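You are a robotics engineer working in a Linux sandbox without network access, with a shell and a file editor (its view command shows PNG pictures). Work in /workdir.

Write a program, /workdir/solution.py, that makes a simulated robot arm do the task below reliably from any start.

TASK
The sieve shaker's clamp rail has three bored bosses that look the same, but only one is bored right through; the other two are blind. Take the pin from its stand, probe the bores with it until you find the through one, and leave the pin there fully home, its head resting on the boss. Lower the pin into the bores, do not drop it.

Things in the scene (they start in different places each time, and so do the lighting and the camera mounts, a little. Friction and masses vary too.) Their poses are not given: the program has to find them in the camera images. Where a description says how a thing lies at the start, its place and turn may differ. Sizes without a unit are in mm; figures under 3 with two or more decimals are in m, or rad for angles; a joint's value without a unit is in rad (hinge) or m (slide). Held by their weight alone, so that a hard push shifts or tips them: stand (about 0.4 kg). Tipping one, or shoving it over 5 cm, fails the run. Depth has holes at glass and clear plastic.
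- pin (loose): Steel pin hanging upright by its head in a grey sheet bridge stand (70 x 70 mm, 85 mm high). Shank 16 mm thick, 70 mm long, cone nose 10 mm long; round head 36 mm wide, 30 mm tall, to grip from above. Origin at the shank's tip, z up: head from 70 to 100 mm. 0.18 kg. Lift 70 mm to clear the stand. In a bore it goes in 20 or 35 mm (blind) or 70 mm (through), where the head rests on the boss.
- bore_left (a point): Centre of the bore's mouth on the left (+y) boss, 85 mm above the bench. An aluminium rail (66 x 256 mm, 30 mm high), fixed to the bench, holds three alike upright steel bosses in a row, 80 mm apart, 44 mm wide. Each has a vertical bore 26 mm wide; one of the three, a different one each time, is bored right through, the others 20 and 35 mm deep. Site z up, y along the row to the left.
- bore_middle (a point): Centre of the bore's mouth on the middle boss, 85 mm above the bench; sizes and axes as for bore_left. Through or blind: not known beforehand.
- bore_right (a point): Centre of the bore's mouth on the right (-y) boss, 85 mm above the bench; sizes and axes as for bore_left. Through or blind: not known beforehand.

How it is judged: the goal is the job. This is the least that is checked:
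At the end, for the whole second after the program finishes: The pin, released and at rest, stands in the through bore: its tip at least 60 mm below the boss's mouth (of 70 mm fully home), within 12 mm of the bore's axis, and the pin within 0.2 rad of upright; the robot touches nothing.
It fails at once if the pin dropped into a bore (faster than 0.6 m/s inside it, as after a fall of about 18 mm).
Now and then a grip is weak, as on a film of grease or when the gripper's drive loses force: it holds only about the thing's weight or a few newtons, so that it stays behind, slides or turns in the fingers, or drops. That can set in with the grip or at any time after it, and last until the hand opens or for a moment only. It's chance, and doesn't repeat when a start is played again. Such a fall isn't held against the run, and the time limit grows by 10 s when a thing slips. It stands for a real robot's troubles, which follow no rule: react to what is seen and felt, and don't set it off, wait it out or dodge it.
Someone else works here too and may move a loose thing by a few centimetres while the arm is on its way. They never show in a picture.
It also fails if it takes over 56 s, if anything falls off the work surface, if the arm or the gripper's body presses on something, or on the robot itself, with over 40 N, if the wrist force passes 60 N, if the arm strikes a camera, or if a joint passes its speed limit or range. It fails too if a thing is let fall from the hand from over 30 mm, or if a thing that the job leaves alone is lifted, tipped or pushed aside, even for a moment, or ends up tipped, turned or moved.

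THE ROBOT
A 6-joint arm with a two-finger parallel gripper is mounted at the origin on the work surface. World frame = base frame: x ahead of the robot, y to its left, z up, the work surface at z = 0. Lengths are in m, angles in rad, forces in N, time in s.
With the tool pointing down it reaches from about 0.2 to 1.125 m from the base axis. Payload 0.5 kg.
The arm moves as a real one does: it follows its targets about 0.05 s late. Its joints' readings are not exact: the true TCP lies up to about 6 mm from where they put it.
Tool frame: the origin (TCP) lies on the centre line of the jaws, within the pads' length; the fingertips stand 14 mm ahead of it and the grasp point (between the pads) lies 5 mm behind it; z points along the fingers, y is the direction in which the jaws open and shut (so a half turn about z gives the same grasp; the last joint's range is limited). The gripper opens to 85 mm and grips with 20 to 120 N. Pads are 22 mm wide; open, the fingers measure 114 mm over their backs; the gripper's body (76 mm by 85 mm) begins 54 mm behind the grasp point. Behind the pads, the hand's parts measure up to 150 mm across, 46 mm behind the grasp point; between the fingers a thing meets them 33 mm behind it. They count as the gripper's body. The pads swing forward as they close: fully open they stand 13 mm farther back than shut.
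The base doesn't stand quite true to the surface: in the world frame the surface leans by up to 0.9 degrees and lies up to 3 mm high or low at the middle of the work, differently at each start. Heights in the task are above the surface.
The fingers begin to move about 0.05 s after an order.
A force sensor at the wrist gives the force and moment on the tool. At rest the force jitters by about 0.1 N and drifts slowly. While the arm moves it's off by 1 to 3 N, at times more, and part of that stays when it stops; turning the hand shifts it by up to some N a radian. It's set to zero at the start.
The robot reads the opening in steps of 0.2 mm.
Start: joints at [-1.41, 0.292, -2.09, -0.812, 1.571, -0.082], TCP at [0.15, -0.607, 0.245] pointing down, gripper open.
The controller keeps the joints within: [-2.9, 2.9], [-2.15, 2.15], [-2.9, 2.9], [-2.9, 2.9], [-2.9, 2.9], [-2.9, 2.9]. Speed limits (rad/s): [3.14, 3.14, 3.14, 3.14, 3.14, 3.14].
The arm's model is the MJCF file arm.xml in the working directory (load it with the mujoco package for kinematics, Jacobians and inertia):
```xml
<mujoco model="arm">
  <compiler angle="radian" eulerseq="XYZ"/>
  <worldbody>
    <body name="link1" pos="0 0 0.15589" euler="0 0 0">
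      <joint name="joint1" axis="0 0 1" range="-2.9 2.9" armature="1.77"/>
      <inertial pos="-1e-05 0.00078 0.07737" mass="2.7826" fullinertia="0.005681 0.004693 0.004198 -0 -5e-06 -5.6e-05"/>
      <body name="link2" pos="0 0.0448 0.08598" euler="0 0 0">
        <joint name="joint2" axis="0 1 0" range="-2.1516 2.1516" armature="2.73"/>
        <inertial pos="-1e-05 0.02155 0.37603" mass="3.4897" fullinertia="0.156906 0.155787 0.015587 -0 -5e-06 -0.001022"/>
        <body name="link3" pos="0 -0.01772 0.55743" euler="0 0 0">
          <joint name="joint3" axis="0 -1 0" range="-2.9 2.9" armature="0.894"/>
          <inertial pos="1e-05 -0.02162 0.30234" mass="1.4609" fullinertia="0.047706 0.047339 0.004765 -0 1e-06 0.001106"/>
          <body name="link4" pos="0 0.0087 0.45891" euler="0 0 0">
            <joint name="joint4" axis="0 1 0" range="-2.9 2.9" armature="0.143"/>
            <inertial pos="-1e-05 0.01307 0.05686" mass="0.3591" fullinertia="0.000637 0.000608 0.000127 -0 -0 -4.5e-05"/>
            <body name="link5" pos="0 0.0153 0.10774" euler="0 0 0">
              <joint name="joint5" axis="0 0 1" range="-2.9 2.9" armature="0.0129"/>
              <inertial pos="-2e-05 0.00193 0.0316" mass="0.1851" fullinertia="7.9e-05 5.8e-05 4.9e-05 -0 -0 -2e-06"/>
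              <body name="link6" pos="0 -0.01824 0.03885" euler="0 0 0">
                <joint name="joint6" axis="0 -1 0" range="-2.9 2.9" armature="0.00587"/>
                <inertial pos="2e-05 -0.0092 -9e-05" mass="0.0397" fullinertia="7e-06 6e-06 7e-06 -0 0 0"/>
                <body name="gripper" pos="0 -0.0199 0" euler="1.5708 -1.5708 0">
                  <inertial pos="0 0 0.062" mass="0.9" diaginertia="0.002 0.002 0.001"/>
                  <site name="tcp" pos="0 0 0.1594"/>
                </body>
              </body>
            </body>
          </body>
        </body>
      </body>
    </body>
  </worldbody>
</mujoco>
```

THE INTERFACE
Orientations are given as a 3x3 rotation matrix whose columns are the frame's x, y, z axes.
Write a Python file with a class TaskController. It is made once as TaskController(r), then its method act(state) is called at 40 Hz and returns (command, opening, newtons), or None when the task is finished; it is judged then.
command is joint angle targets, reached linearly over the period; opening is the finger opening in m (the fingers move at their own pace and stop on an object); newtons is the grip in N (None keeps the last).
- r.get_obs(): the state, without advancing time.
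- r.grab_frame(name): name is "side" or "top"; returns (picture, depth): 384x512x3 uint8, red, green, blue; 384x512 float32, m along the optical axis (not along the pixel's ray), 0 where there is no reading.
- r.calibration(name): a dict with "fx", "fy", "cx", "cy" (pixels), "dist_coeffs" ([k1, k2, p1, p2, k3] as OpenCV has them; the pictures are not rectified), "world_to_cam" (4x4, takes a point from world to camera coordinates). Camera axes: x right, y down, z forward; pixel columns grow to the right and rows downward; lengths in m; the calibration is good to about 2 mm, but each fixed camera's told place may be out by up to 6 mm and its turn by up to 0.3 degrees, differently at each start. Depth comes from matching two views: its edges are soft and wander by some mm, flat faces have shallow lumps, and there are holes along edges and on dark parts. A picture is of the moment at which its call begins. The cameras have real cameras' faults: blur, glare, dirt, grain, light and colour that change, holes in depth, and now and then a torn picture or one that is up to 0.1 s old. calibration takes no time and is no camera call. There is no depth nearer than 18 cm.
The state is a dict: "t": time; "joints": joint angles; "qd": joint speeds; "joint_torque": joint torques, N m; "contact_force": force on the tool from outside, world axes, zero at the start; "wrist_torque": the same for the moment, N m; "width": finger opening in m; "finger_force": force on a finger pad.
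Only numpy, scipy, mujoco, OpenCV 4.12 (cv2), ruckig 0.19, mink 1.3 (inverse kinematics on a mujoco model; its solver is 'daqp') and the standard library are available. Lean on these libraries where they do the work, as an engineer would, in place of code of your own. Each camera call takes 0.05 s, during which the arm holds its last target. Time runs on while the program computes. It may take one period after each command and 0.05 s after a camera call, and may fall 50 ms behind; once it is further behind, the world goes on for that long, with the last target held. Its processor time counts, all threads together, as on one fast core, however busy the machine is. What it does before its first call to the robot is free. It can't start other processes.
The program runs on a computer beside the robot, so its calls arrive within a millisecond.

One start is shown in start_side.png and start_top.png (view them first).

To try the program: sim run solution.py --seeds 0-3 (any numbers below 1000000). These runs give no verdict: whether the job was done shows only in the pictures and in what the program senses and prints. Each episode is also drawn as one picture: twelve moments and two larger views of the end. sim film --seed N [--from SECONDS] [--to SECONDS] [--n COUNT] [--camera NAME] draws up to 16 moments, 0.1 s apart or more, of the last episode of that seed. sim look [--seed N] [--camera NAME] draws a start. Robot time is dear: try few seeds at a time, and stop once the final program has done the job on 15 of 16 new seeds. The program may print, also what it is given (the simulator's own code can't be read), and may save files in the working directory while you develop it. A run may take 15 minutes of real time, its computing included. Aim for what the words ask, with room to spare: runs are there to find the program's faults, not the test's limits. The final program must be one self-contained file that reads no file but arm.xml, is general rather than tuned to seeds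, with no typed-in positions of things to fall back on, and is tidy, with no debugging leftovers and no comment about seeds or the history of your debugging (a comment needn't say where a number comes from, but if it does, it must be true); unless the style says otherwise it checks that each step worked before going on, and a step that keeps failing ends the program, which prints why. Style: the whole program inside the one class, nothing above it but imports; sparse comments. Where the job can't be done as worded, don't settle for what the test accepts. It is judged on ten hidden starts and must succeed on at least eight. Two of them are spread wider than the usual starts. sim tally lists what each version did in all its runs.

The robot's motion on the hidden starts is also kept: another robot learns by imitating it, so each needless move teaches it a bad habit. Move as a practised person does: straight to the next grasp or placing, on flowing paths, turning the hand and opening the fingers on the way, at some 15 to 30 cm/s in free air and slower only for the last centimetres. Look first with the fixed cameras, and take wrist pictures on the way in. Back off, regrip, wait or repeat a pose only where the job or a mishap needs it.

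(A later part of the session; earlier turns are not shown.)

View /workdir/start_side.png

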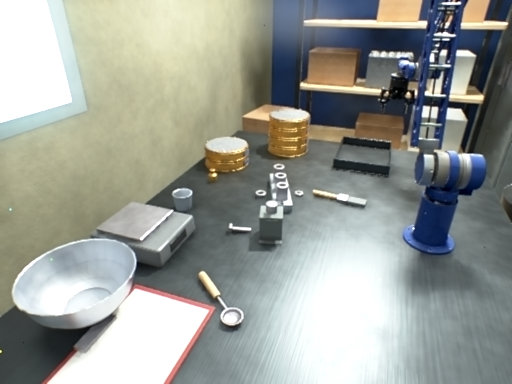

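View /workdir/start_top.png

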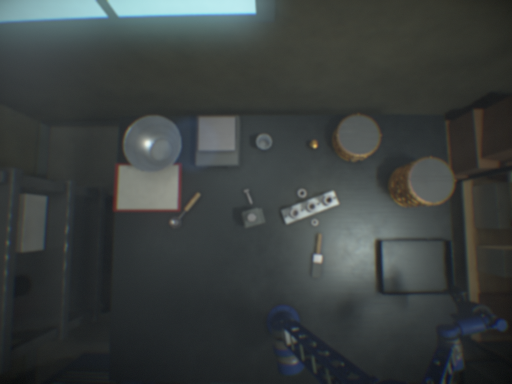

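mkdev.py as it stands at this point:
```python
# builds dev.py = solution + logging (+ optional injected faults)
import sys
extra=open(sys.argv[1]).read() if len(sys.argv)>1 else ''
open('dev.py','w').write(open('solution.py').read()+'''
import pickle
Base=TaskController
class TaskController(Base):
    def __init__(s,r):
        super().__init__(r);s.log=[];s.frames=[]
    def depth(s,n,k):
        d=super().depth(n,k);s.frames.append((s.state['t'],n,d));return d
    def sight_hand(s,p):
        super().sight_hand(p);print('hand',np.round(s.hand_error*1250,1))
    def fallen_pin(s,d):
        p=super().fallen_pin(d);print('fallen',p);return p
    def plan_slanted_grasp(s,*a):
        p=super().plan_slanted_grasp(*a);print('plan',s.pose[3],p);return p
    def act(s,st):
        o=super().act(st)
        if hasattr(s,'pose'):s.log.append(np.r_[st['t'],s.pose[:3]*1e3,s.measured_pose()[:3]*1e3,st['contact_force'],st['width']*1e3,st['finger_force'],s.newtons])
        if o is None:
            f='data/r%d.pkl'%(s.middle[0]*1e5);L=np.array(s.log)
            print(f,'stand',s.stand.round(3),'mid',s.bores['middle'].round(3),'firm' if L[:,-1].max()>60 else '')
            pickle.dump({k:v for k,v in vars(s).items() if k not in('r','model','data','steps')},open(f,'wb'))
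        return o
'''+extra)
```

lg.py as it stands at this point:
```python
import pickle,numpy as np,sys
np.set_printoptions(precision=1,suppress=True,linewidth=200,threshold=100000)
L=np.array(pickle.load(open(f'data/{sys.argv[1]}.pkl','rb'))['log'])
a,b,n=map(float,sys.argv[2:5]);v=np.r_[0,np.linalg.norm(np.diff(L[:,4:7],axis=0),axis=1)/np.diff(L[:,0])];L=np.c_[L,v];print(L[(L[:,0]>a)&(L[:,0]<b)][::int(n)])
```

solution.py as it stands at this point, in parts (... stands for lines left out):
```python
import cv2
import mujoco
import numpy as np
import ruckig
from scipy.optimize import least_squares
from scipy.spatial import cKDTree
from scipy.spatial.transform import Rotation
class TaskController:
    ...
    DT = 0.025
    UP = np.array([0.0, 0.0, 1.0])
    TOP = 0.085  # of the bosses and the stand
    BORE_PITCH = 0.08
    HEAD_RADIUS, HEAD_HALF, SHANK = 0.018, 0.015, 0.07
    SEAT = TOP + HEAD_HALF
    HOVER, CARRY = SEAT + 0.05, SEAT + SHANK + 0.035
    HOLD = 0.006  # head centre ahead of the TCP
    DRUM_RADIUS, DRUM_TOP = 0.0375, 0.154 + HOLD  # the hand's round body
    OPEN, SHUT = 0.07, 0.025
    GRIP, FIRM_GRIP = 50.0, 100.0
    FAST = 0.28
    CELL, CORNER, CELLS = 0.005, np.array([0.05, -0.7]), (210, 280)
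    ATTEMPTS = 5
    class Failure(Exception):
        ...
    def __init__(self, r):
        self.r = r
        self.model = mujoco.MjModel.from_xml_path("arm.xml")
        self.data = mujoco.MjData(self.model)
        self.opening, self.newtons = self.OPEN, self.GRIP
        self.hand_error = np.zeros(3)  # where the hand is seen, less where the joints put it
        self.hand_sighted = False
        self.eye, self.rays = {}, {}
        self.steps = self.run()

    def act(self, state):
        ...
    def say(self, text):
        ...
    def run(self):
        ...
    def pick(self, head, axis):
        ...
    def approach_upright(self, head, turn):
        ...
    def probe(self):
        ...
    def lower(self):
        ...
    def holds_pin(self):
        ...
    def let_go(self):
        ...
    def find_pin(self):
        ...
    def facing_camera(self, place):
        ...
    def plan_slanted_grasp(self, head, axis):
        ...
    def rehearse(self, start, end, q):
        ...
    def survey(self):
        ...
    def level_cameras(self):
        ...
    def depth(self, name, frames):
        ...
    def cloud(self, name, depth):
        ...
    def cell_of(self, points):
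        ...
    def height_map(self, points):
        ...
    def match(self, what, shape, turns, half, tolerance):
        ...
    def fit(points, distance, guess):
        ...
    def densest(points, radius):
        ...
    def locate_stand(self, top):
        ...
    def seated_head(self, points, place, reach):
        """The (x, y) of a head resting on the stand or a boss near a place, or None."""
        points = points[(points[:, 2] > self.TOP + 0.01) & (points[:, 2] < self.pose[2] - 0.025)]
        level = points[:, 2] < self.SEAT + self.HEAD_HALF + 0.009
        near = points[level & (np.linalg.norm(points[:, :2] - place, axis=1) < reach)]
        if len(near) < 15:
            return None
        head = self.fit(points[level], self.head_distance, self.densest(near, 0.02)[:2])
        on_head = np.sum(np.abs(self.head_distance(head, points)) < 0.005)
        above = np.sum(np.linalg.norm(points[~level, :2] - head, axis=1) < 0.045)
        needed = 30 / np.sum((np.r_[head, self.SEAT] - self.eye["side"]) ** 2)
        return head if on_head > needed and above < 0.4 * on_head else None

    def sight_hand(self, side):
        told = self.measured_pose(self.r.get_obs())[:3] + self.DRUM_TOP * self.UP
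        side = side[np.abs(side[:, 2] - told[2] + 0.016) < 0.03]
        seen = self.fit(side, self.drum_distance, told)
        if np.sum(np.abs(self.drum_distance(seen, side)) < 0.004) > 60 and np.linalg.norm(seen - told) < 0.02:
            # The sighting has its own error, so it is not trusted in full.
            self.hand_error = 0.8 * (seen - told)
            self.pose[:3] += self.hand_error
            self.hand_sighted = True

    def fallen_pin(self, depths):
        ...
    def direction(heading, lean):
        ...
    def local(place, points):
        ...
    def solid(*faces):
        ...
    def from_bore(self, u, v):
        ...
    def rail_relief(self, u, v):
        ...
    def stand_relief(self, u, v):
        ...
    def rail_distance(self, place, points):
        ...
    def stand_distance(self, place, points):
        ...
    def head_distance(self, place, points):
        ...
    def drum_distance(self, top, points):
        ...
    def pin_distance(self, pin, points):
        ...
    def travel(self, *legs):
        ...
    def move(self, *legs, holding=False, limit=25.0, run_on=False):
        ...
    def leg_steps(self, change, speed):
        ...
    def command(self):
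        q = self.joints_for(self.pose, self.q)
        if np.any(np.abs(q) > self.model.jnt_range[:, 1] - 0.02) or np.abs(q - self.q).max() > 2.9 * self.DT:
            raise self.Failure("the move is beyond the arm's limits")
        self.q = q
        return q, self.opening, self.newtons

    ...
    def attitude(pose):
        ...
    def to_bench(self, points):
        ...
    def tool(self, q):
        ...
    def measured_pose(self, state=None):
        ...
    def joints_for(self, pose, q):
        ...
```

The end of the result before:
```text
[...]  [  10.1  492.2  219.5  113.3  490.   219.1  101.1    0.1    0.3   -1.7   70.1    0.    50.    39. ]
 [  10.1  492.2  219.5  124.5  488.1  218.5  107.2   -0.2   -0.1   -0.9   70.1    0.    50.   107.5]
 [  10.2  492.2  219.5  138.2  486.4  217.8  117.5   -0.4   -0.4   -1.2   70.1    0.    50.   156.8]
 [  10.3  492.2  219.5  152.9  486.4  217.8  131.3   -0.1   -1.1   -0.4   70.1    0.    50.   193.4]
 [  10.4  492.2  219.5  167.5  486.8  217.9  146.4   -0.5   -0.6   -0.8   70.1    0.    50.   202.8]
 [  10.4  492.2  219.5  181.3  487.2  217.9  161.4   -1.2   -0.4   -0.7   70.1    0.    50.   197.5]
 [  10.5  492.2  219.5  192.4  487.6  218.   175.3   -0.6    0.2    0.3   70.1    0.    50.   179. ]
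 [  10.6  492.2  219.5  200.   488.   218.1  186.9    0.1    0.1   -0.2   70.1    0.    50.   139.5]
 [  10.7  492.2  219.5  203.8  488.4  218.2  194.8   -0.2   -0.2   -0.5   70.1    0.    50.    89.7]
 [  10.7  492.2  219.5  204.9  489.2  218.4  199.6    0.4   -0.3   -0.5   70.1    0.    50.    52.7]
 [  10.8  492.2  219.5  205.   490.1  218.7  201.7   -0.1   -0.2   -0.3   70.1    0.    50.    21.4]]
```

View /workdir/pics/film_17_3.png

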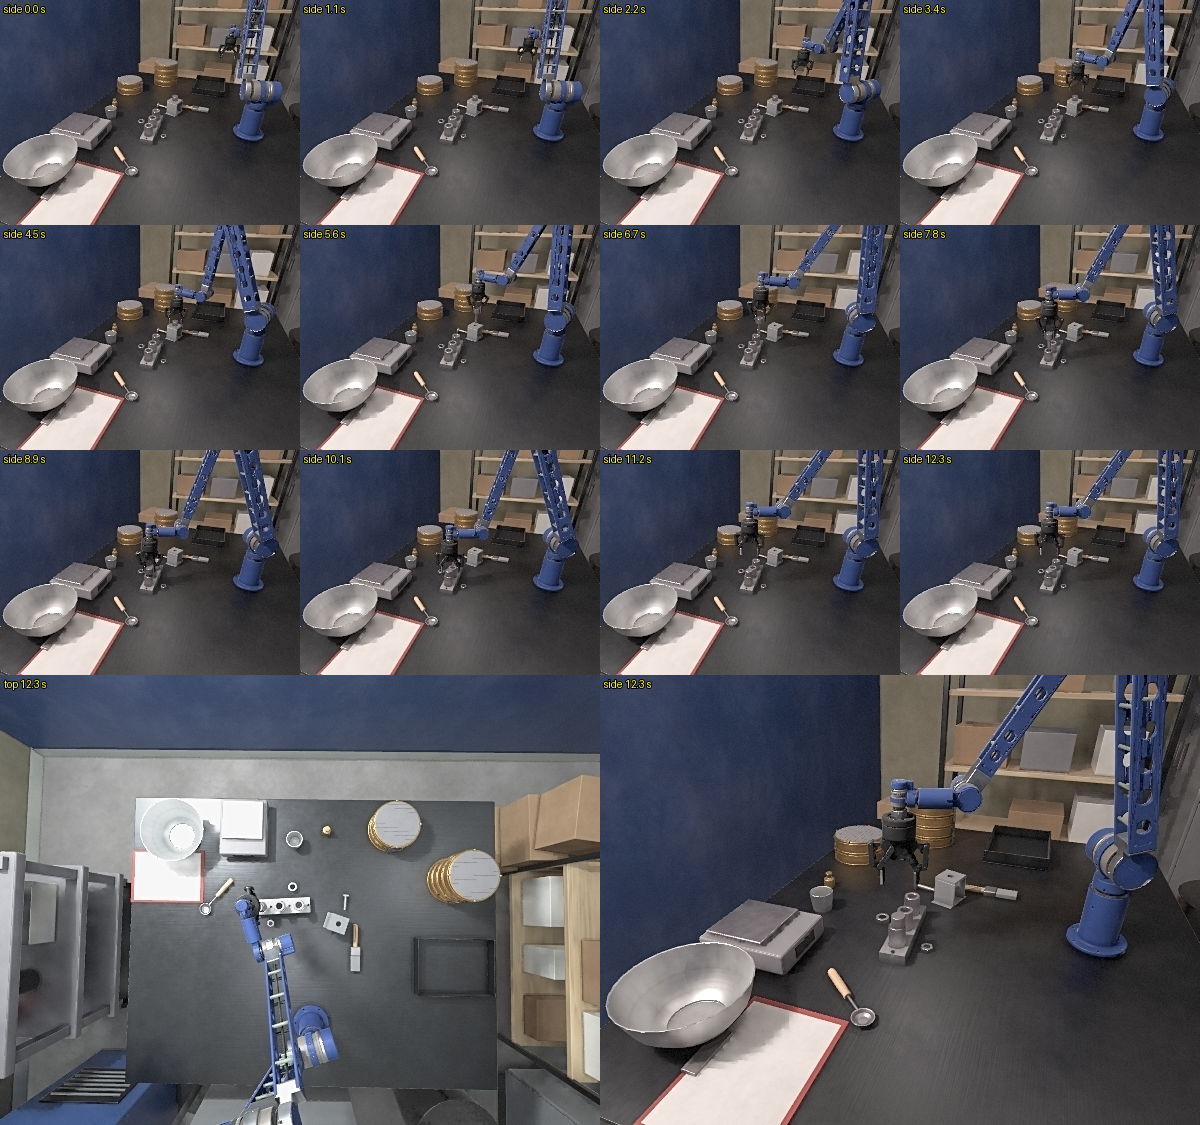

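```bash
cd /workdir; cat > off2.py <<'E'
import pickle,numpy as np,glob,solution,cv2,sys
def load(f):
    c=solution.TaskController(None);vars(c).update(pickle.load(open(f,'rb')));return c
if __name__=='__main__':
  fs=sorted(glob.glob('data/r*.pkl'));img=np.zeros((600,300*6,3),'u1')
  for i,f in enumerate(fs):
    c=load(f);o=[]
    for j,(k,z,pl) in enumerate(((1,.24,c.stand[:2]),(2,.15,c.stand[:2]),(-1,.205,c.bores[c.untried[0]]))):
        c.pose[2]=z;p=c.cloud('side',c.frames[k][2]);h=c.seated_head(p,pl,.1);p=p[(p[:,2]>.095)&(p[:,2]<.124)]
        o+=[None] if h is None else [((h-pl)*1e3).round(1),int(np.sum(abs(c.head_distance(h,p))<.005)*np.sum((np.r_[h,.1]-c.eye['side'])**2))]
        if j<2 and i<6:
            for q in (p[:,:2]-pl):
                if abs(q).max()<.05:cv2.circle(img,(int(150+300*i+q[0]*3000),int(150+300*j+q[1]*3000)),1,(0,255,0),-1)
            cv2.circle(img,(int(150+300*i+(h-pl)[0]*3000),int(150+300*j+(h-pl)[1]*3000)),54,(0,0,255),1)
    print(f,*o)
  cv2.imwrite('pics/a.png',img)
E
python3 off2.py
```

View /workdir/pics/a.png

```text
data/r52470.pkl [-1.8 -0.6] 62 [5.3 0.3] 54 [-0.7  0.8] 123
data/r53991.pkl [0.8 1.3] 56 [-0.  2.] 57 [-1.6 -2.6] 73
data/r54682.pkl [ 0.1 -1.4] 67 [-1.4 -0.6] 78 [-5.5 -1.8] 68
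data/r55123.pkl [0.6 1. ] 97 [0.3 0. ] 80 [ 1.7 -1.5] 63
data/r56321.pkl [-0.2 -1.3] 102 [-2.7 -1.4] 91 [4.2 2.6] 46
data/r56339.pkl [ 0.5 -1. ] 101 [ 0.9 -0.7] 117 [-7.1 -0.1] 85
```

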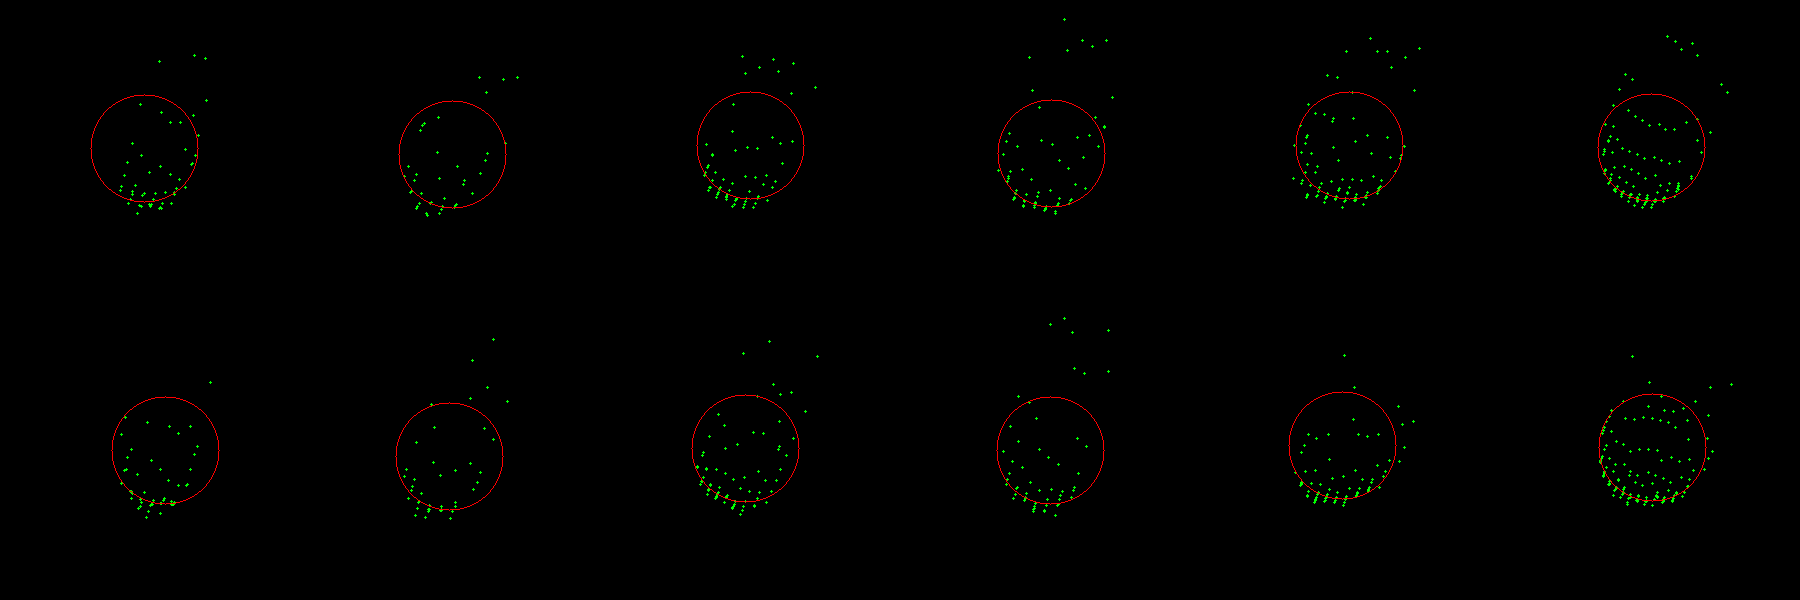

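```bash
cd /workdir; python3 - <<'E'
s=open('/workdir/solution.py').read()
s=s.replace('''        on_head = np.sum(np.abs(self.head_distance(head, points)) < 0.005)
''','''        on_head = points[np.abs(self.head_distance(head, points)) < 0.007]
''').replace('''        return head if on_head > needed and above < 0.4 * on_head else None
''','''        return self.centred(head, on_head) if len(on_head) > max(needed, 2.5 * above) else None

    def centred(self, place, points):
        """Soft edges make round things look slim, so across the side view the centroid beats the fit."""
        dx, dy = place - self.eye["side"][:2]
        across = np.array([-dy, dx]) / np.hypot(dx, dy)
        return place + across * np.mean((points[:, :2] - place) @ across)
''').replace('''        if np.sum(np.abs(self.drum_distance(seen, side)) < 0.004) > 60 and np.linalg.norm(seen - told) < 0.02:
''','''        on_drum = side[np.abs(self.drum_distance(seen, side)) < 0.01]
        if len(on_drum) > 80 and np.linalg.norm(seen - told) < 0.02:
            seen[:2] = self.centred(seen[:2], on_drum)
''')
s=s.replace('''        self.q = q
        return q, self.opening, self.newtons
''','''        # The arm runs three periods behind; what it lacks beyond that is trimmed out.
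        self.sent = (self.sent + [self.q])[-3:]
        self.trim += 0.08 * (2.0 * np.clip(self.sent[0] - self.state["joints"], -0.01, 0.01) - self.trim)
        self.q = q
        return q + self.trim, self.opening, self.newtons
''').replace("self.model.jnt_range[:, 1] - 0.02","self.model.jnt_range[:, 1] - 0.04").replace('''        self.eye, self.rays = {}, {}
''','''        self.eye, self.rays = {}, {}
        self.sent, self.trim = [], np.zeros(6)
''')
open('/workdir/solution.py','w').write(s)
E
python3 off2.py
cat > x_truth.py <<'E'
    def lower(s):
        yield from super().lower()
        p0=s.pose.copy();p0[2]+=.006;m0=s.measured_pose();o=[]
        for ax in(0,1):
          for sg in(1,-1):
            yield from s.move((p0,.05))
            for _ in range(5):yield s.command()
            f=s.state['contact_force'].copy()
            while -(s.state['contact_force']-f)[ax]*sg<1.5 and abs(s.pose-p0)[ax]<.015:
                s.pose[ax]+=sg*.0003;yield s.command()
            o.append((s.measured_pose()-m0)[ax]*1e3)
        print('walls',np.round(o,1),'err',np.reshape(o,(2,2)).mean(1).round(1))
        p0[2]-=.005;yield from s.move((p0,.05))
E
python3 mkdev.py x_truth.py; sim run dev.py --seeds 6-13 | grep -v drawn
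```

```text
data/r52470.pkl [4.4 0.5] 54 [ 2.8 -0.2] 55 [-2.2  0.3] 124
data/r53991.pkl [0.3 1.2] 52 [-0.  2.] 57 [-0.3 -2.3] 74
data/r54682.pkl [ 0.2 -1.4] 67 [-0.9 -0.4] 79 [ 0.3 -0.7] 60
data/r55123.pkl [-0.2  0.8] 97 [-0.6 -0.2] 80 [ 4.  -0.2] 61
data/r56321.pkl [ 0.1 -1.2] 103 [ 0.5 -0.3] 93 [-2.5  0.5] 44
data/r56339.pkl [ 0.5 -0.9] 101 [ 0.7 -0.8] 117 [-3.6  0.6] 77
seed 6: ran (18.56 s, 0.26 s of it while the program computed)
  peaks (forces smoothed over 0.04 s; joint_speed as a share of its limit): {'wrist_N': 7.8, 'joint_speed': 0.23}
  printed:
    hand [-2.3  1.8 -2.6]
    walls [ 5.1 -5.1  4.6 -6.2] err [-0.  -0.8]
     15.9 s: middle bore: the pin went in 70 mm
     17.1 s: done, the pin is seen home in the middle bore
    data/r56339.pkl stand [ 0.529  0.276 -0.214] mid [ 0.48  -0.195] 
seed 7: ran (16.77 s, 0.25 s of it while the program computed)
  peaks (forces smoothed over 0.04 s; joint_speed as a share of its limit): {'wrist_N': 8.05, 'joint_speed': 0.17}
  printed:
    hand [-1.5  2.9 -0.9]
    walls [ 3.8 -5.6  4.  -6.5] err [-0.9 -1.3]
     14.1 s: left bore: the pin went in 69 mm
     15.3 s: done, the pin is seen home in the left bore
    data/r55123.pkl stand [ 0.523 -0.157 -0.17 ] mid [0.583 0.181] 
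seed 8: ran (16.37 s, 0.25 s of it while the program computed)
  peaks (forces smoothed over 0.04 s; joint_speed as a share of its limit): {'wrist_N': 8.2, 'joint_speed': 0.19}
  printed:
    hand [-0.5 -3.   0.6]
    walls [-1.7 -1.9 -0.4 -3.5] err [-1.8 -1.9]
     13.7 s: right bore: the pin went in 71 mm
     14.9 s: done, the pin is seen home in the right bore
    data/r54682.pkl stand [ 0.624  0.092 -0.191] mid [ 0.475 -0.15 ] 
seed 9: ran (37.87 s, 0.27 s of it while the program computed)
  peaks (forces smoothed over 0.04 s; joint_speed as a share of its limit): {'wrist_N': 10.49, 'joint_speed': 0.2}
  printed:
    hand [6.4 4.4 2.1]
    walls [ 13.7 -15.1  13.9 -14.9] err [-0.7 -0.5]
     19.0 s: left bore: the pin went in 73 mm
    walls [ 7.4 -3.1  3.7 -6.2] err [ 2.1 -1.3]
     35.2 s: left bore: the pin went in 63 mm
     36.4 s: done, the pin is seen home in the left bore
    data/r56421.pkl stand [ 0.645 -0.16   0.595] mid [0.492 0.269] firm
seed 10: ran (17.97 s, 0.27 s of it while the program computed)
  peaks (forces smoothed over 0.04 s; joint_speed as a share of its limit): {'wrist_N': 8.27, 'joint_speed': 0.22}
  printed:
    hand [-1.3  3.9  1.2]
    walls [ 3.8 -6.7  5.7 -4.5] err [-1.4  0.6]
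     15.3 s: right bore: the pin went in 67 mm
     16.5 s: done, the pin is seen home in the right bore
    data/r54889.pkl stand [0.523 0.189 0.439] mid [ 0.573 -0.251] 
seed 11: ran (34.33 s, 0.25 s of it while the program computed)
  peaks (forces smoothed over 0.04 s; joint_speed as a share of its limit): {'wrist_N': 10.58, 'joint_speed': 0.21}
  printed:
    hand [ 0.3 -0.8  2.9]
    walls [ 13.9 -14.9  15.1 -14.3] err [-0.5  0.4]
     18.5 s: left bore: the pin went in 75 mm
    walls [ 4.6 -5.6  6.6 -3.9] err [-0.5  1.3]
     31.7 s: left bore: the pin went in 68 mm
     32.9 s: done, the pin is seen home in the left bore
    data/r52048.pkl stand [0.541 0.088 0.317] mid [ 0.44  -0.211] firm
seed 12: ran (16.6 s, 0.28 s of it while the program computed)
  peaks (forces smoothed over 0.04 s; joint_speed as a share of its limit): {'wrist_N': 8.13, 'joint_speed': 0.2}
  printed:
    hand [-2.   2.2  1.3]
    walls [ 2.4 -7.5  4.  -5.9] err [-2.6 -1. ]
     13.9 s: middle bore: the pin went in 70 mm
     15.2 s: done, the pin is seen home in the middle bore
    data/r53407.pkl stand [ 0.499 -0.063 -0.219] mid [0.49  0.211] 
seed 13: ran (15.95 s, 0.28 s of it while the program computed)
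  peaks (forces smoothed over 0.04 s; joint_speed as a share of its limit): {'wrist_N': 8.1, 'joint_speed': 0.18}
  printed:
    hand [ 1.6 -0.6  2.6]
    walls [ 2.2 -5.   1.5  1.3] err [-1.4  1.4]
     13.3 s: middle bore: the pin went in 70 mm
     14.5 s: done, the pin is seen home in the middle bore
    data/r53891.pkl stand [ 0.584 -0.092 -0.562] mid [0.496 0.203] 
8 run
```

```bash
cd /workdir; python3 lg.py r56421 4.6 11.5 5; python3 lg.py r52048 4.8 8 4;  python3 lg.py r56421 19 32 10
```

View /workdir/pics/film_25_9.png

```text
[[   4.6  645.4 -160.1  100.3  645.1 -160.2  101.6   -0.2   -0.3   -0.6   70.1    0.    50.    55.1]
 [   4.7  645.3 -160.2  100.   645.  -160.3   99.6    0.1   -0.7   -0.2   70.1    0.    50.     5.8]
 [   4.9  645.3 -160.2  100.   645.1 -160.3   99.6    0.1   -0.4   -0.2   57.     0.    50.     0.3]
 [   5.   645.3 -160.2  100.   645.1 -160.3   99.7    0.7    0.2    0.5   41.6    0.1   50.     2.9]
 [   5.1  645.3 -160.2  100.   645.4 -160.3  100.    -1.7    0.5    6.8   34.6   49.9   50.     5.9]
 [   5.2  645.3 -160.2  101.3  645.4 -160.3  100.    -1.4    0.4    6.8   34.6   50.2   50.     0.2]
 [   5.4  645.3 -160.2  109.9  644.2 -159.9   99.9    1.2   -0.1   -2.4   35.4   19.9  100.    41.4]
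 [   5.5  645.3 -160.2  128.1  642.  -159.3  111.7   -1.5   -0.    -2.1   35.7    4.4  100.   162. ]
 [   5.6  645.3 -160.2  150.3  644.8 -160.5  137.1    0.2   -0.3    0.    30.4    0.   100.   205.7]
 [   5.7  645.3 -160.2  172.5  644.9 -160.7  159.3    0.5   -0.8   -0.1   30.     0.   100.   165.1]
 [   5.9  645.3 -160.1  192.1  644.3 -160.6  180.     0.1    0.3   -0.4   30.     0.   100.   165.7]
 [   6.   644.6 -158.1  202.8  644.8 -160.9  197.5    0.4    0.4    0.3   30.     0.   100.   114. ]
 [   6.1  641.2 -147.8  205.   644.8 -157.   205.8   -0.2   -0.8   -0.5   30.     0.   100.    78.8]
 [   6.2  634.3 -127.3  205.   640.2 -141.4  206.1    0.1   -0.9   -0.4   30.     0.   100.   188.5]
 [   6.4  624.4  -97.7  205.   629.5 -115.2  203.8    0.2   -0.5   -0.9   30.     0.   100.   248.4]
 [   6.5  613.3  -64.8  205.   619.5  -83.6  204.8    1.2    0.8   -0.1   30.     0.   100.   273.3]
 [   6.6  602.2  -31.8  205.   608.8  -50.9  205.2    0.2    0.2   -0.9   30.     0.   100.   277.2]
 [   6.7  591.1    1.2  205.   597.6  -18.   205.    -0.2   -0.2   -0.8   30.     0.   100.   278. ]
 [   6.9  580.1   34.2  205.   586.5   14.9  205.     0.1   -0.5   -0.4   30.     0.   100.   278.1]
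 [   7.   569.    67.2  205.   575.4   47.9  205.1   -1.    -0.2   -0.1   30.     0.   100.   278.3]
 [   7.1  557.9  100.2  205.   564.3   80.9  205.    -0.1   -0.6   -1.3   30.     0.   100.   278.5]
 [   7.2  546.8  133.2  205.   553.2  113.9  205.1   -0.1    0.3   -1.    30.     0.   100.   278.8]
 [   7.4  535.7  166.3  205.   542.1  146.9  205.1   -0.2   -1.7   -0.7   30.     0.   100.   278.7]
 [   7.5  524.6  199.3  205.   531.1  179.9  205.1   -1.    -0.8   -0.6   30.     0.   100.   278.4]
 [   7.6  513.5  232.3  205.   519.   212.6  205.1   -0.6    0.2   -0.3   30.     0.   100.   279.1]
 [   7.7  502.4  265.3  205.   506.3  245.   206.1   -0.3   -0.3   -0.4   30.     0.   100.   278.5]
 [   7.9  491.6  297.6  205.   496.9  278.5  207.8   -0.3    0.2   -1.6   30.     0.   100.   277.1]
 [   8.   482.7  324.   205.   486.5  309.2  206.7   -0.4    0.6   -0.4   30.     0.   100.   239.7]
 [   8.1  477.2  340.4  204.7  478.8  331.8  206.3   -0.8    0.5   -0.1   30.     0.   100.   156.7]
 [   8.2  475.1  346.8  200.   475.9  344.3  204.2    0.4    0.6    0.2   30.     0.   100.    74.9]
 [   8.4  474.8  347.4  190.5  477.   348.4  197.5   -0.4   -0.1   -0.3   30.     0.   100.    67.2]
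 [   8.5  474.8  347.4  182.2  476.6  348.1  186.9   -0.3   -0.4   -0.3   30.     0.   100.   105.3]
 [   8.6  474.8  347.4  177.1  474.2  346.6  178.7   -0.5    0.2   -0.4   30.     0.   100.    33.7]
 [   8.7  474.8  347.4  170.9  475.3  347.3  174.8   -0.1    0.3    0.1   30.     0.   100.    41.3]
 [   8.9  474.8  347.4  164.6  475.   347.1  168.3    0.5   -0.4   -0.8   30.     0.   100.    56.1]
 [   9.   474.8  347.4  158.4  474.6  347.5  161.8    0.2   -0.1   -0.8   30.     0.   100.    49.6]
 [   9.1  474.8  347.4  152.1  474.7  347.6  155.7   -0.5   -0.6   -0.1   30.     0.   100.    48.4]
 [   9.2  474.8  347.4  145.9  474.7  347.6  149.5   -0.    -0.3   -0.2   30.     0.   100.    50.1]
 [   9.4  474.8  347.4  139.6  474.7  347.6  143.2   -0.     0.2   -0.7   30.     0.   100.    49.9]
 [   9.5  474.8  347.4  133.4  474.7  347.6  137.    -0.1   -0.4   -0.5   30.     0.   100.    50. ]
 [   9.6  474.8  347.4  127.1  474.8  347.6  130.7   -0.6   -0.1   -0.    30.     0.   100.    50.2]
 [   9.7  474.8  347.4  120.9  474.7  347.6  124.5   -0.1    0.1    0.    30.     0.   100.    50.2]
 [   9.9  474.8  347.4  114.6  474.8  347.6  118.2    0.2   -0.6    0.3   30.     0.   100.    50.8]
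 [  10.   474.8  347.4  109.6  474.8  347.4  112.2    0.    -0.1   -0.9   30.     0.   100.    45.1]
 [  10.1  474.8  347.4  106.5  474.7  347.4  108.    -0.3   -0.3   -0.5   30.     0.   100.    25.7]
 [  10.2  474.8  347.4  104.4  474.9  347.5  105.6   -0.    -0.2   -0.4   30.     0.   100.    16. ]
 [  10.4  474.8  347.4  102.5  474.9  347.5  103.8    0.1   -0.2   -0.5   30.     0.   100.    14.9]
 [  10.5  474.8  347.4  100.7  474.9  347.4  101.8   -0.3    0.    -0.5   30.     0.   100.    15.7]
 [  10.6  474.8  347.4   98.8  474.8  347.4   99.9   -0.2   -0.1   -0.6   30.     0.   100.    15.4]
 [  10.7  474.8  347.4   96.9  474.8  347.4   98.    -0.1   -0.2   -0.4   30.     0.   100.    15. ]
 [  10.9  474.7  347.3   95.6  474.9  347.5   96.3   -4.7   -3.2    9.9   30.     5.4  100.     9.5]
 [  11.   474.2  346.9   96.1  474.9  347.4   96.3   -2.5   -1.7    8.9   30.     4.6  100.     0.2]
 [  11.1  474.2  346.9   98.6  474.9  347.4   96.3   -2.5   -1.7    8.8   30.     4.5  100.     0.5]
 [  11.2  474.2  346.9  101.7  473.6  346.7   96.4    1.     0.1    0.4   30.     0.4  100.    27.8]
 [  11.4  474.2  346.9  102.   472.9  346.3   99.5    0.1   -0.4   -0.1   30.     0.   100.    35.2]
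 [  11.5  474.8  346.9  102.   473.4  346.5  101.7   -0.2   -0.4   -0.    30.     0.   100.     9. ]]
[[   4.8  541.3   88.1  112.4  541.    88.1  117.8   -0.     0.2    0.1   70.1    0.    50.    72.2]
 [   4.9  541.3   88.2  104.9  541.3   88.2  110.2    0.1    0.1    0.1   70.1    0.    50.    77.2]
 [   5.   541.2   88.2  100.6  541.    88.2  103.    -0.1   -0.5   -0.2   70.1    0.    50.    63.9]
 [   5.1  541.2   88.2  100.   540.7   88.2   99.6   -0.4   -0.     0.    70.1    0.    50.    14.4]
 [   5.2  541.2   88.2  100.   541.    88.2   99.7   -0.1   -0.4    0.1   67.5    0.    50.     0.6]
 [   5.3  541.2   88.2  100.   541.    88.2   99.7   -0.2   -0.4    0.1   53.2    0.    50.     0.5]
 [   5.4  541.2   88.2  100.   541.    88.3   99.7   -0.1   -0.3    0.3   41.6    0.    50.     1.4]
 [   5.5  541.2   88.2  100.   541.1   88.3   99.8   -0.4   -0.3    2.2   35.4   17.1   50.     7.3]
 [   5.6  541.2   88.2  100.3  541.3   88.3   99.9   -1.4   -0.4    6.2   34.6   49.6   50.     0.1]
 [   5.7  541.2   88.2  103.5  541.3   88.3   99.8    0.1   -0.2    2.7   34.6   50.5   50.     3.7]
 [   5.8  541.2   88.2  112.9  538.7   88.1  101.4    0.3   -0.7   -2.3   35.7   10.1  100.    53.2]
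 [   5.9  541.2   88.2  128.1  537.9   88.   113.3   -0.1   -0.    -1.    35.7    5.8  100.   155.1]
 [   6.   541.2   88.2  145.8  539.6   88.1  131.5    0.    -0.5   -0.4   30.8    0.   100.   192.6]
 [   6.1  541.2   88.2  163.6  540.6   88.1  150.     0.2   -0.4    0.5   30.     0.   100.   179.2]
 [   6.2  541.2   88.2  181.1  540.2   88.   167.3    0.3   -0.3   -0.2   30.     0.   100.   171.6]
 [   6.3  541.2   88.2  195.1  540.3   87.9  184.     0.6   -0.7    0.2   30.     0.   100.   161.2]
 [   6.4  540.6   86.1  202.8  540.6   87.9  197.2    0.2    0.1    0.4   30.     0.   100.   108.5]
 [   6.5  538.2   78.7  204.9  539.9   86.9  203.9   -0.6    1.     0.2   30.     0.   100.    54.1]
 [   6.6  533.7   64.8  205.   540.1   77.8  207.1    0.4    1.8    0.5   30.     0.   100.   128.6]
 [   6.7  527.2   44.2  205.   533.1   60.5  205.3    0.7    0.9   -0.3   30.     0.   100.   214.8]
 [   6.8  519.1   19.   205.   524.8   38.2  204.4    0.6    1.4   -0.4   30.     0.   100.   252.1]
 [   6.9  510.7   -7.5  205.   517.    12.4  204.8    0.9   -0.8    0.9   30.     0.   100.   276.3]
 [   7.   502.2  -34.   205.   508.8  -14.3  205.1   -0.2    0.1    0.5   30.     0.   100.   279.2]
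 [   7.1  493.7  -60.5  205.   500.3  -40.7  205.1   -0.5    0.4    0.2   30.     0.   100.   278. ]
 [   7.2  485.5  -86.4  205.   491.8  -67.1  205.    -0.1   -0.1   -0.2   30.     0.   100.   276.8]
 [   7.3  478.4 -108.3  205.   483.8  -92.3  205.    -0.4   -0.8   -0.6   30.     0.   100.   252.1]
 [   7.4  473.4 -124.   205.   477.3 -112.9  205.    -0.8   -1.1   -0.1   30.     0.   100.   191.5]
 [   7.5  470.5 -133.   203.7  472.9 -126.9  205.    -0.4   -0.8   -0.2   30.     0.   100.   119.9]
 [   7.6  469.6 -136.1  198.3  470.7 -134.4  204.9   -0.6   -0.8    0.8   30.     0.   100.    52.7]
 [   7.7  469.5 -136.4  190.5  470.1 -136.4  200.    -0.    -0.5    0.6   30.     0.   100.    85.1]
 [   7.8  469.5 -136.4  183.4  469.2 -136.1  189.1    0.6   -0.2   -0.1   30.     0.   100.   110.3]
 [   7.9  469.5 -136.4  179.6  468.8 -135.9  180.8   -0.4   -0.1   -0.3   30.     0.   100.    60. ]]
[[  19.   474.2  346.9   97.   474.3  347.5   96.5   -0.2   -0.4   -0.2   30.     0.    50.     1.8]
 [  19.3  474.2  346.9   97.6  474.2  347.5   96.5    0.    -0.4   -0.3   65.4    0.    50.     0.5]
 [  19.5  474.2  346.9  120.4  471.7  346.1  105.9   -0.    -0.4   -1.5   70.1    0.    50.   133.4]
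 [  19.8  474.2  346.9  168.   473.7  347.4  153.3    0.2   -0.2    0.2   70.1    0.    50.   192.3]
 [  20.   474.2  346.9  201.7  473.8  347.7  195.4    0.3   -0.3    0.1   70.1    0.    50.   119.9]
 [  20.4  474.2  346.7  205.   474.2  346.5  204.7   -0.3    0.1   -0.3   70.1    0.    50.     6.1]
 [  20.7  471.   327.1  206.2  474.7  338.3  207.5    0.5    0.7    0.3   70.1    0.    50.   109.5]
 [  20.9  461.5  269.   209.7  464.2  288.2  208.2   -0.     0.1   -0.4   70.1    0.    50.   257.1]
 [  21.2  450.3  200.6  213.8  453.7  220.5  212.9   -0.4    0.1   -0.8   70.1    0.    50.   277.2]
 [  21.4  439.2  132.3  217.9  442.7  152.3  217.1   -0.6   -0.5   -0.2   70.1    0.    50.   276.7]
 [  21.7  428.2   64.6  221.9  431.9   84.   221.4   -0.6   -0.2    0.2   70.1    0.    50.   277. ]
 [  21.9  421.    20.5  224.6  422.8   28.9  224.7   -0.2   -0.5    0.2   70.1    0.    50.   154.7]
 [  22.2  419.8   13.3  225.   419.8   13.4  224.9   -0.2   -0.2   -0.3   70.1    0.    50.     5.3]
 [  22.7  429.6    5.5  221.7  420.5   11.2  223.5   -1.7    0.1   -0.9   70.1    0.    50.    54. ]
 [  23.   469.7  -26.2  208.1  454.9  -14.4  213.3   -0.3    0.8   -1.2   70.1    0.    50.   235.3]
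 [  23.2  522.3  -67.9  190.2  506.   -55.3  195.4   -1.1   -0.5   -0.6   70.1    0.    50.   278.9]
 [  23.5  575.1 -109.7  172.3  558.8  -96.9  177.7   -0.3   -0.6   -0.7   70.1    0.    50.   279.4]
 [  23.7  622.  -146.8  156.3  610.3 -137.4  160.8    0.1   -0.2   -0.5   70.1    0.    50.   237.5]
 [  24.   640.2 -161.2  150.2  638.  -159.5  150.9    0.2   -0.9   -1.2   70.1    0.    50.    71.3]
 [  24.3  640.7 -161.6  147.9  640.5 -161.5  149.8   -0.1   -0.4    0.2   70.1    0.    50.     2.8]
 [  24.6  640.7 -161.6  129.9  643.4 -162.4  137.3    0.8   -0.2   -0.6   70.1    0.    50.    90.6]
 [  24.8  640.7 -161.6  110.3  640.2 -161.7  115.5   -0.7   -0.    -0.6   70.1    0.    50.    71.6]
 [  25.1  640.7 -161.6  100.   640.2 -161.6   99.9   -0.4   -0.3   -1.    70.1    0.    50.    28.4]
 [  25.3  640.7 -161.6  100.   640.5 -161.7   99.6   -0.2   -0.1   -0.4   49.6    0.    50.     0.8]
 [  25.6  640.7 -161.6  100.1  640.9 -161.9  100.    -0.9    0.1    6.9   34.6   49.3   50.     0.3]
 [  25.8  640.7 -161.6  116.2  637.6 -160.9  101.7   -0.6   -0.3   -4.5   34.6   49.9   50.    60.8]
 [  26.1  640.7 -161.6  159.2  640.4 -162.1  146.1    0.4   -0.1   -1.9   34.6   50.    50.   187.4]
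 [  26.3  640.6 -161.4  197.7  639.5 -162.1  187.3    0.5   -0.5   -1.9   34.6   50.    50.   155. ]
 [  26.6  634.4 -142.3  205.   640.3 -154.   207.6    1.2   -1.4   -1.3   34.6   50.    50.   104.1]
 [  26.8  616.   -85.9  205.   621.2 -104.   204.     0.    -1.5   -2.8   34.6   50.    50.   260.8]
 [  27.1  594.5  -19.7  205.   600.8  -38.8  205.1    0.8   -0.8   -2.1   34.6   50.    50.   278.3]
 [  27.3  572.9   46.5  205.   579.2   27.3  205.    -0.1   -0.3   -1.8   34.6   50.    50.   278.3]
 [  27.6  551.3  112.8  205.   557.6   93.4  205.    -0.4   -0.9   -2.1   34.6   50.    50.   278.3]
 [  27.8  529.7  179.   205.   536.   159.6  205.1   -0.8   -0.2   -2.4   34.6   50.    50.   278.4]
 [  28.1  508.2  245.2  205.   512.   225.   205.    -1.5   -0.7   -4.5   34.2   47.2  100.   278.6]
 [  28.3  487.3  309.2  205.   492.2  291.3  207.3    0.6    0.    -2.8   32.9   99.4  100.   269. ]
 [  28.6  475.9  344.1  203.7  477.1  338.1  206.    -0.4    0.6   -3.1   32.9   99.4  100.   121.3]
 [  28.8  474.8  347.4  186.7  478.1  349.   194.2    0.4   -0.3   -1.5   32.9   99.4  100.    75. ]
 [  29.1  474.8  347.4  174.6  474.6  346.8  177.3   -0.3   -0.3   -2.1   32.9   99.4  100.    29. ]
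 [  29.3  474.8  347.4  162.1  474.7  347.3  165.6   -0.5   -0.3   -2.9   32.9   99.4  100.    54.8]
 [  29.6  474.8  347.4  149.6  474.8  347.6  153.3   -0.    -0.9   -2.2   32.9   99.4  100.    49.8]
 [  29.8  474.8  347.4  137.1  474.7  347.6  140.7   -0.6   -0.4   -2.2   32.9   99.4  100.    49.8]
 [  30.1  474.8  347.4  124.6  474.8  347.6  128.2   -0.1    0.2   -2.    32.9   99.4  100.    50.2]
 [  30.3  474.8  347.4  112.4  474.8  347.5  115.7    0.4   -0.2   -2.3   32.9   99.4  100.    49.9]
 [  30.6  474.8  347.4  105.6  474.8  347.4  106.9   -1.1   -1.    -0.4   32.9   99.8  100.    20. ]
 [  30.8  474.8  347.4  107.6  475.6  347.9  106.8   -0.8   -0.4    4.5   32.9  100.4  100.     0.2]
 [  31.1  474.8  347.4  111.8  473.1  346.3  107.4    2.5    0.7   -3.    32.9   99.7  100.    12.4]
 [  31.3  476.6  347.4  111.8  473.5  346.7  110.8   -0.9   -0.1   -2.6   32.9   99.7  100.     5. ]
 [  31.6  479.6  347.4  111.8  479.4  348.3  113.8   -0.4   -0.4   -2.3   32.9   99.8  100.    16.8]
 [  31.8  482.6  347.4  111.8  482.4  347.5  113.8   -0.7   -0.2   -2.2   32.9   99.8  100.    17.4]]
```

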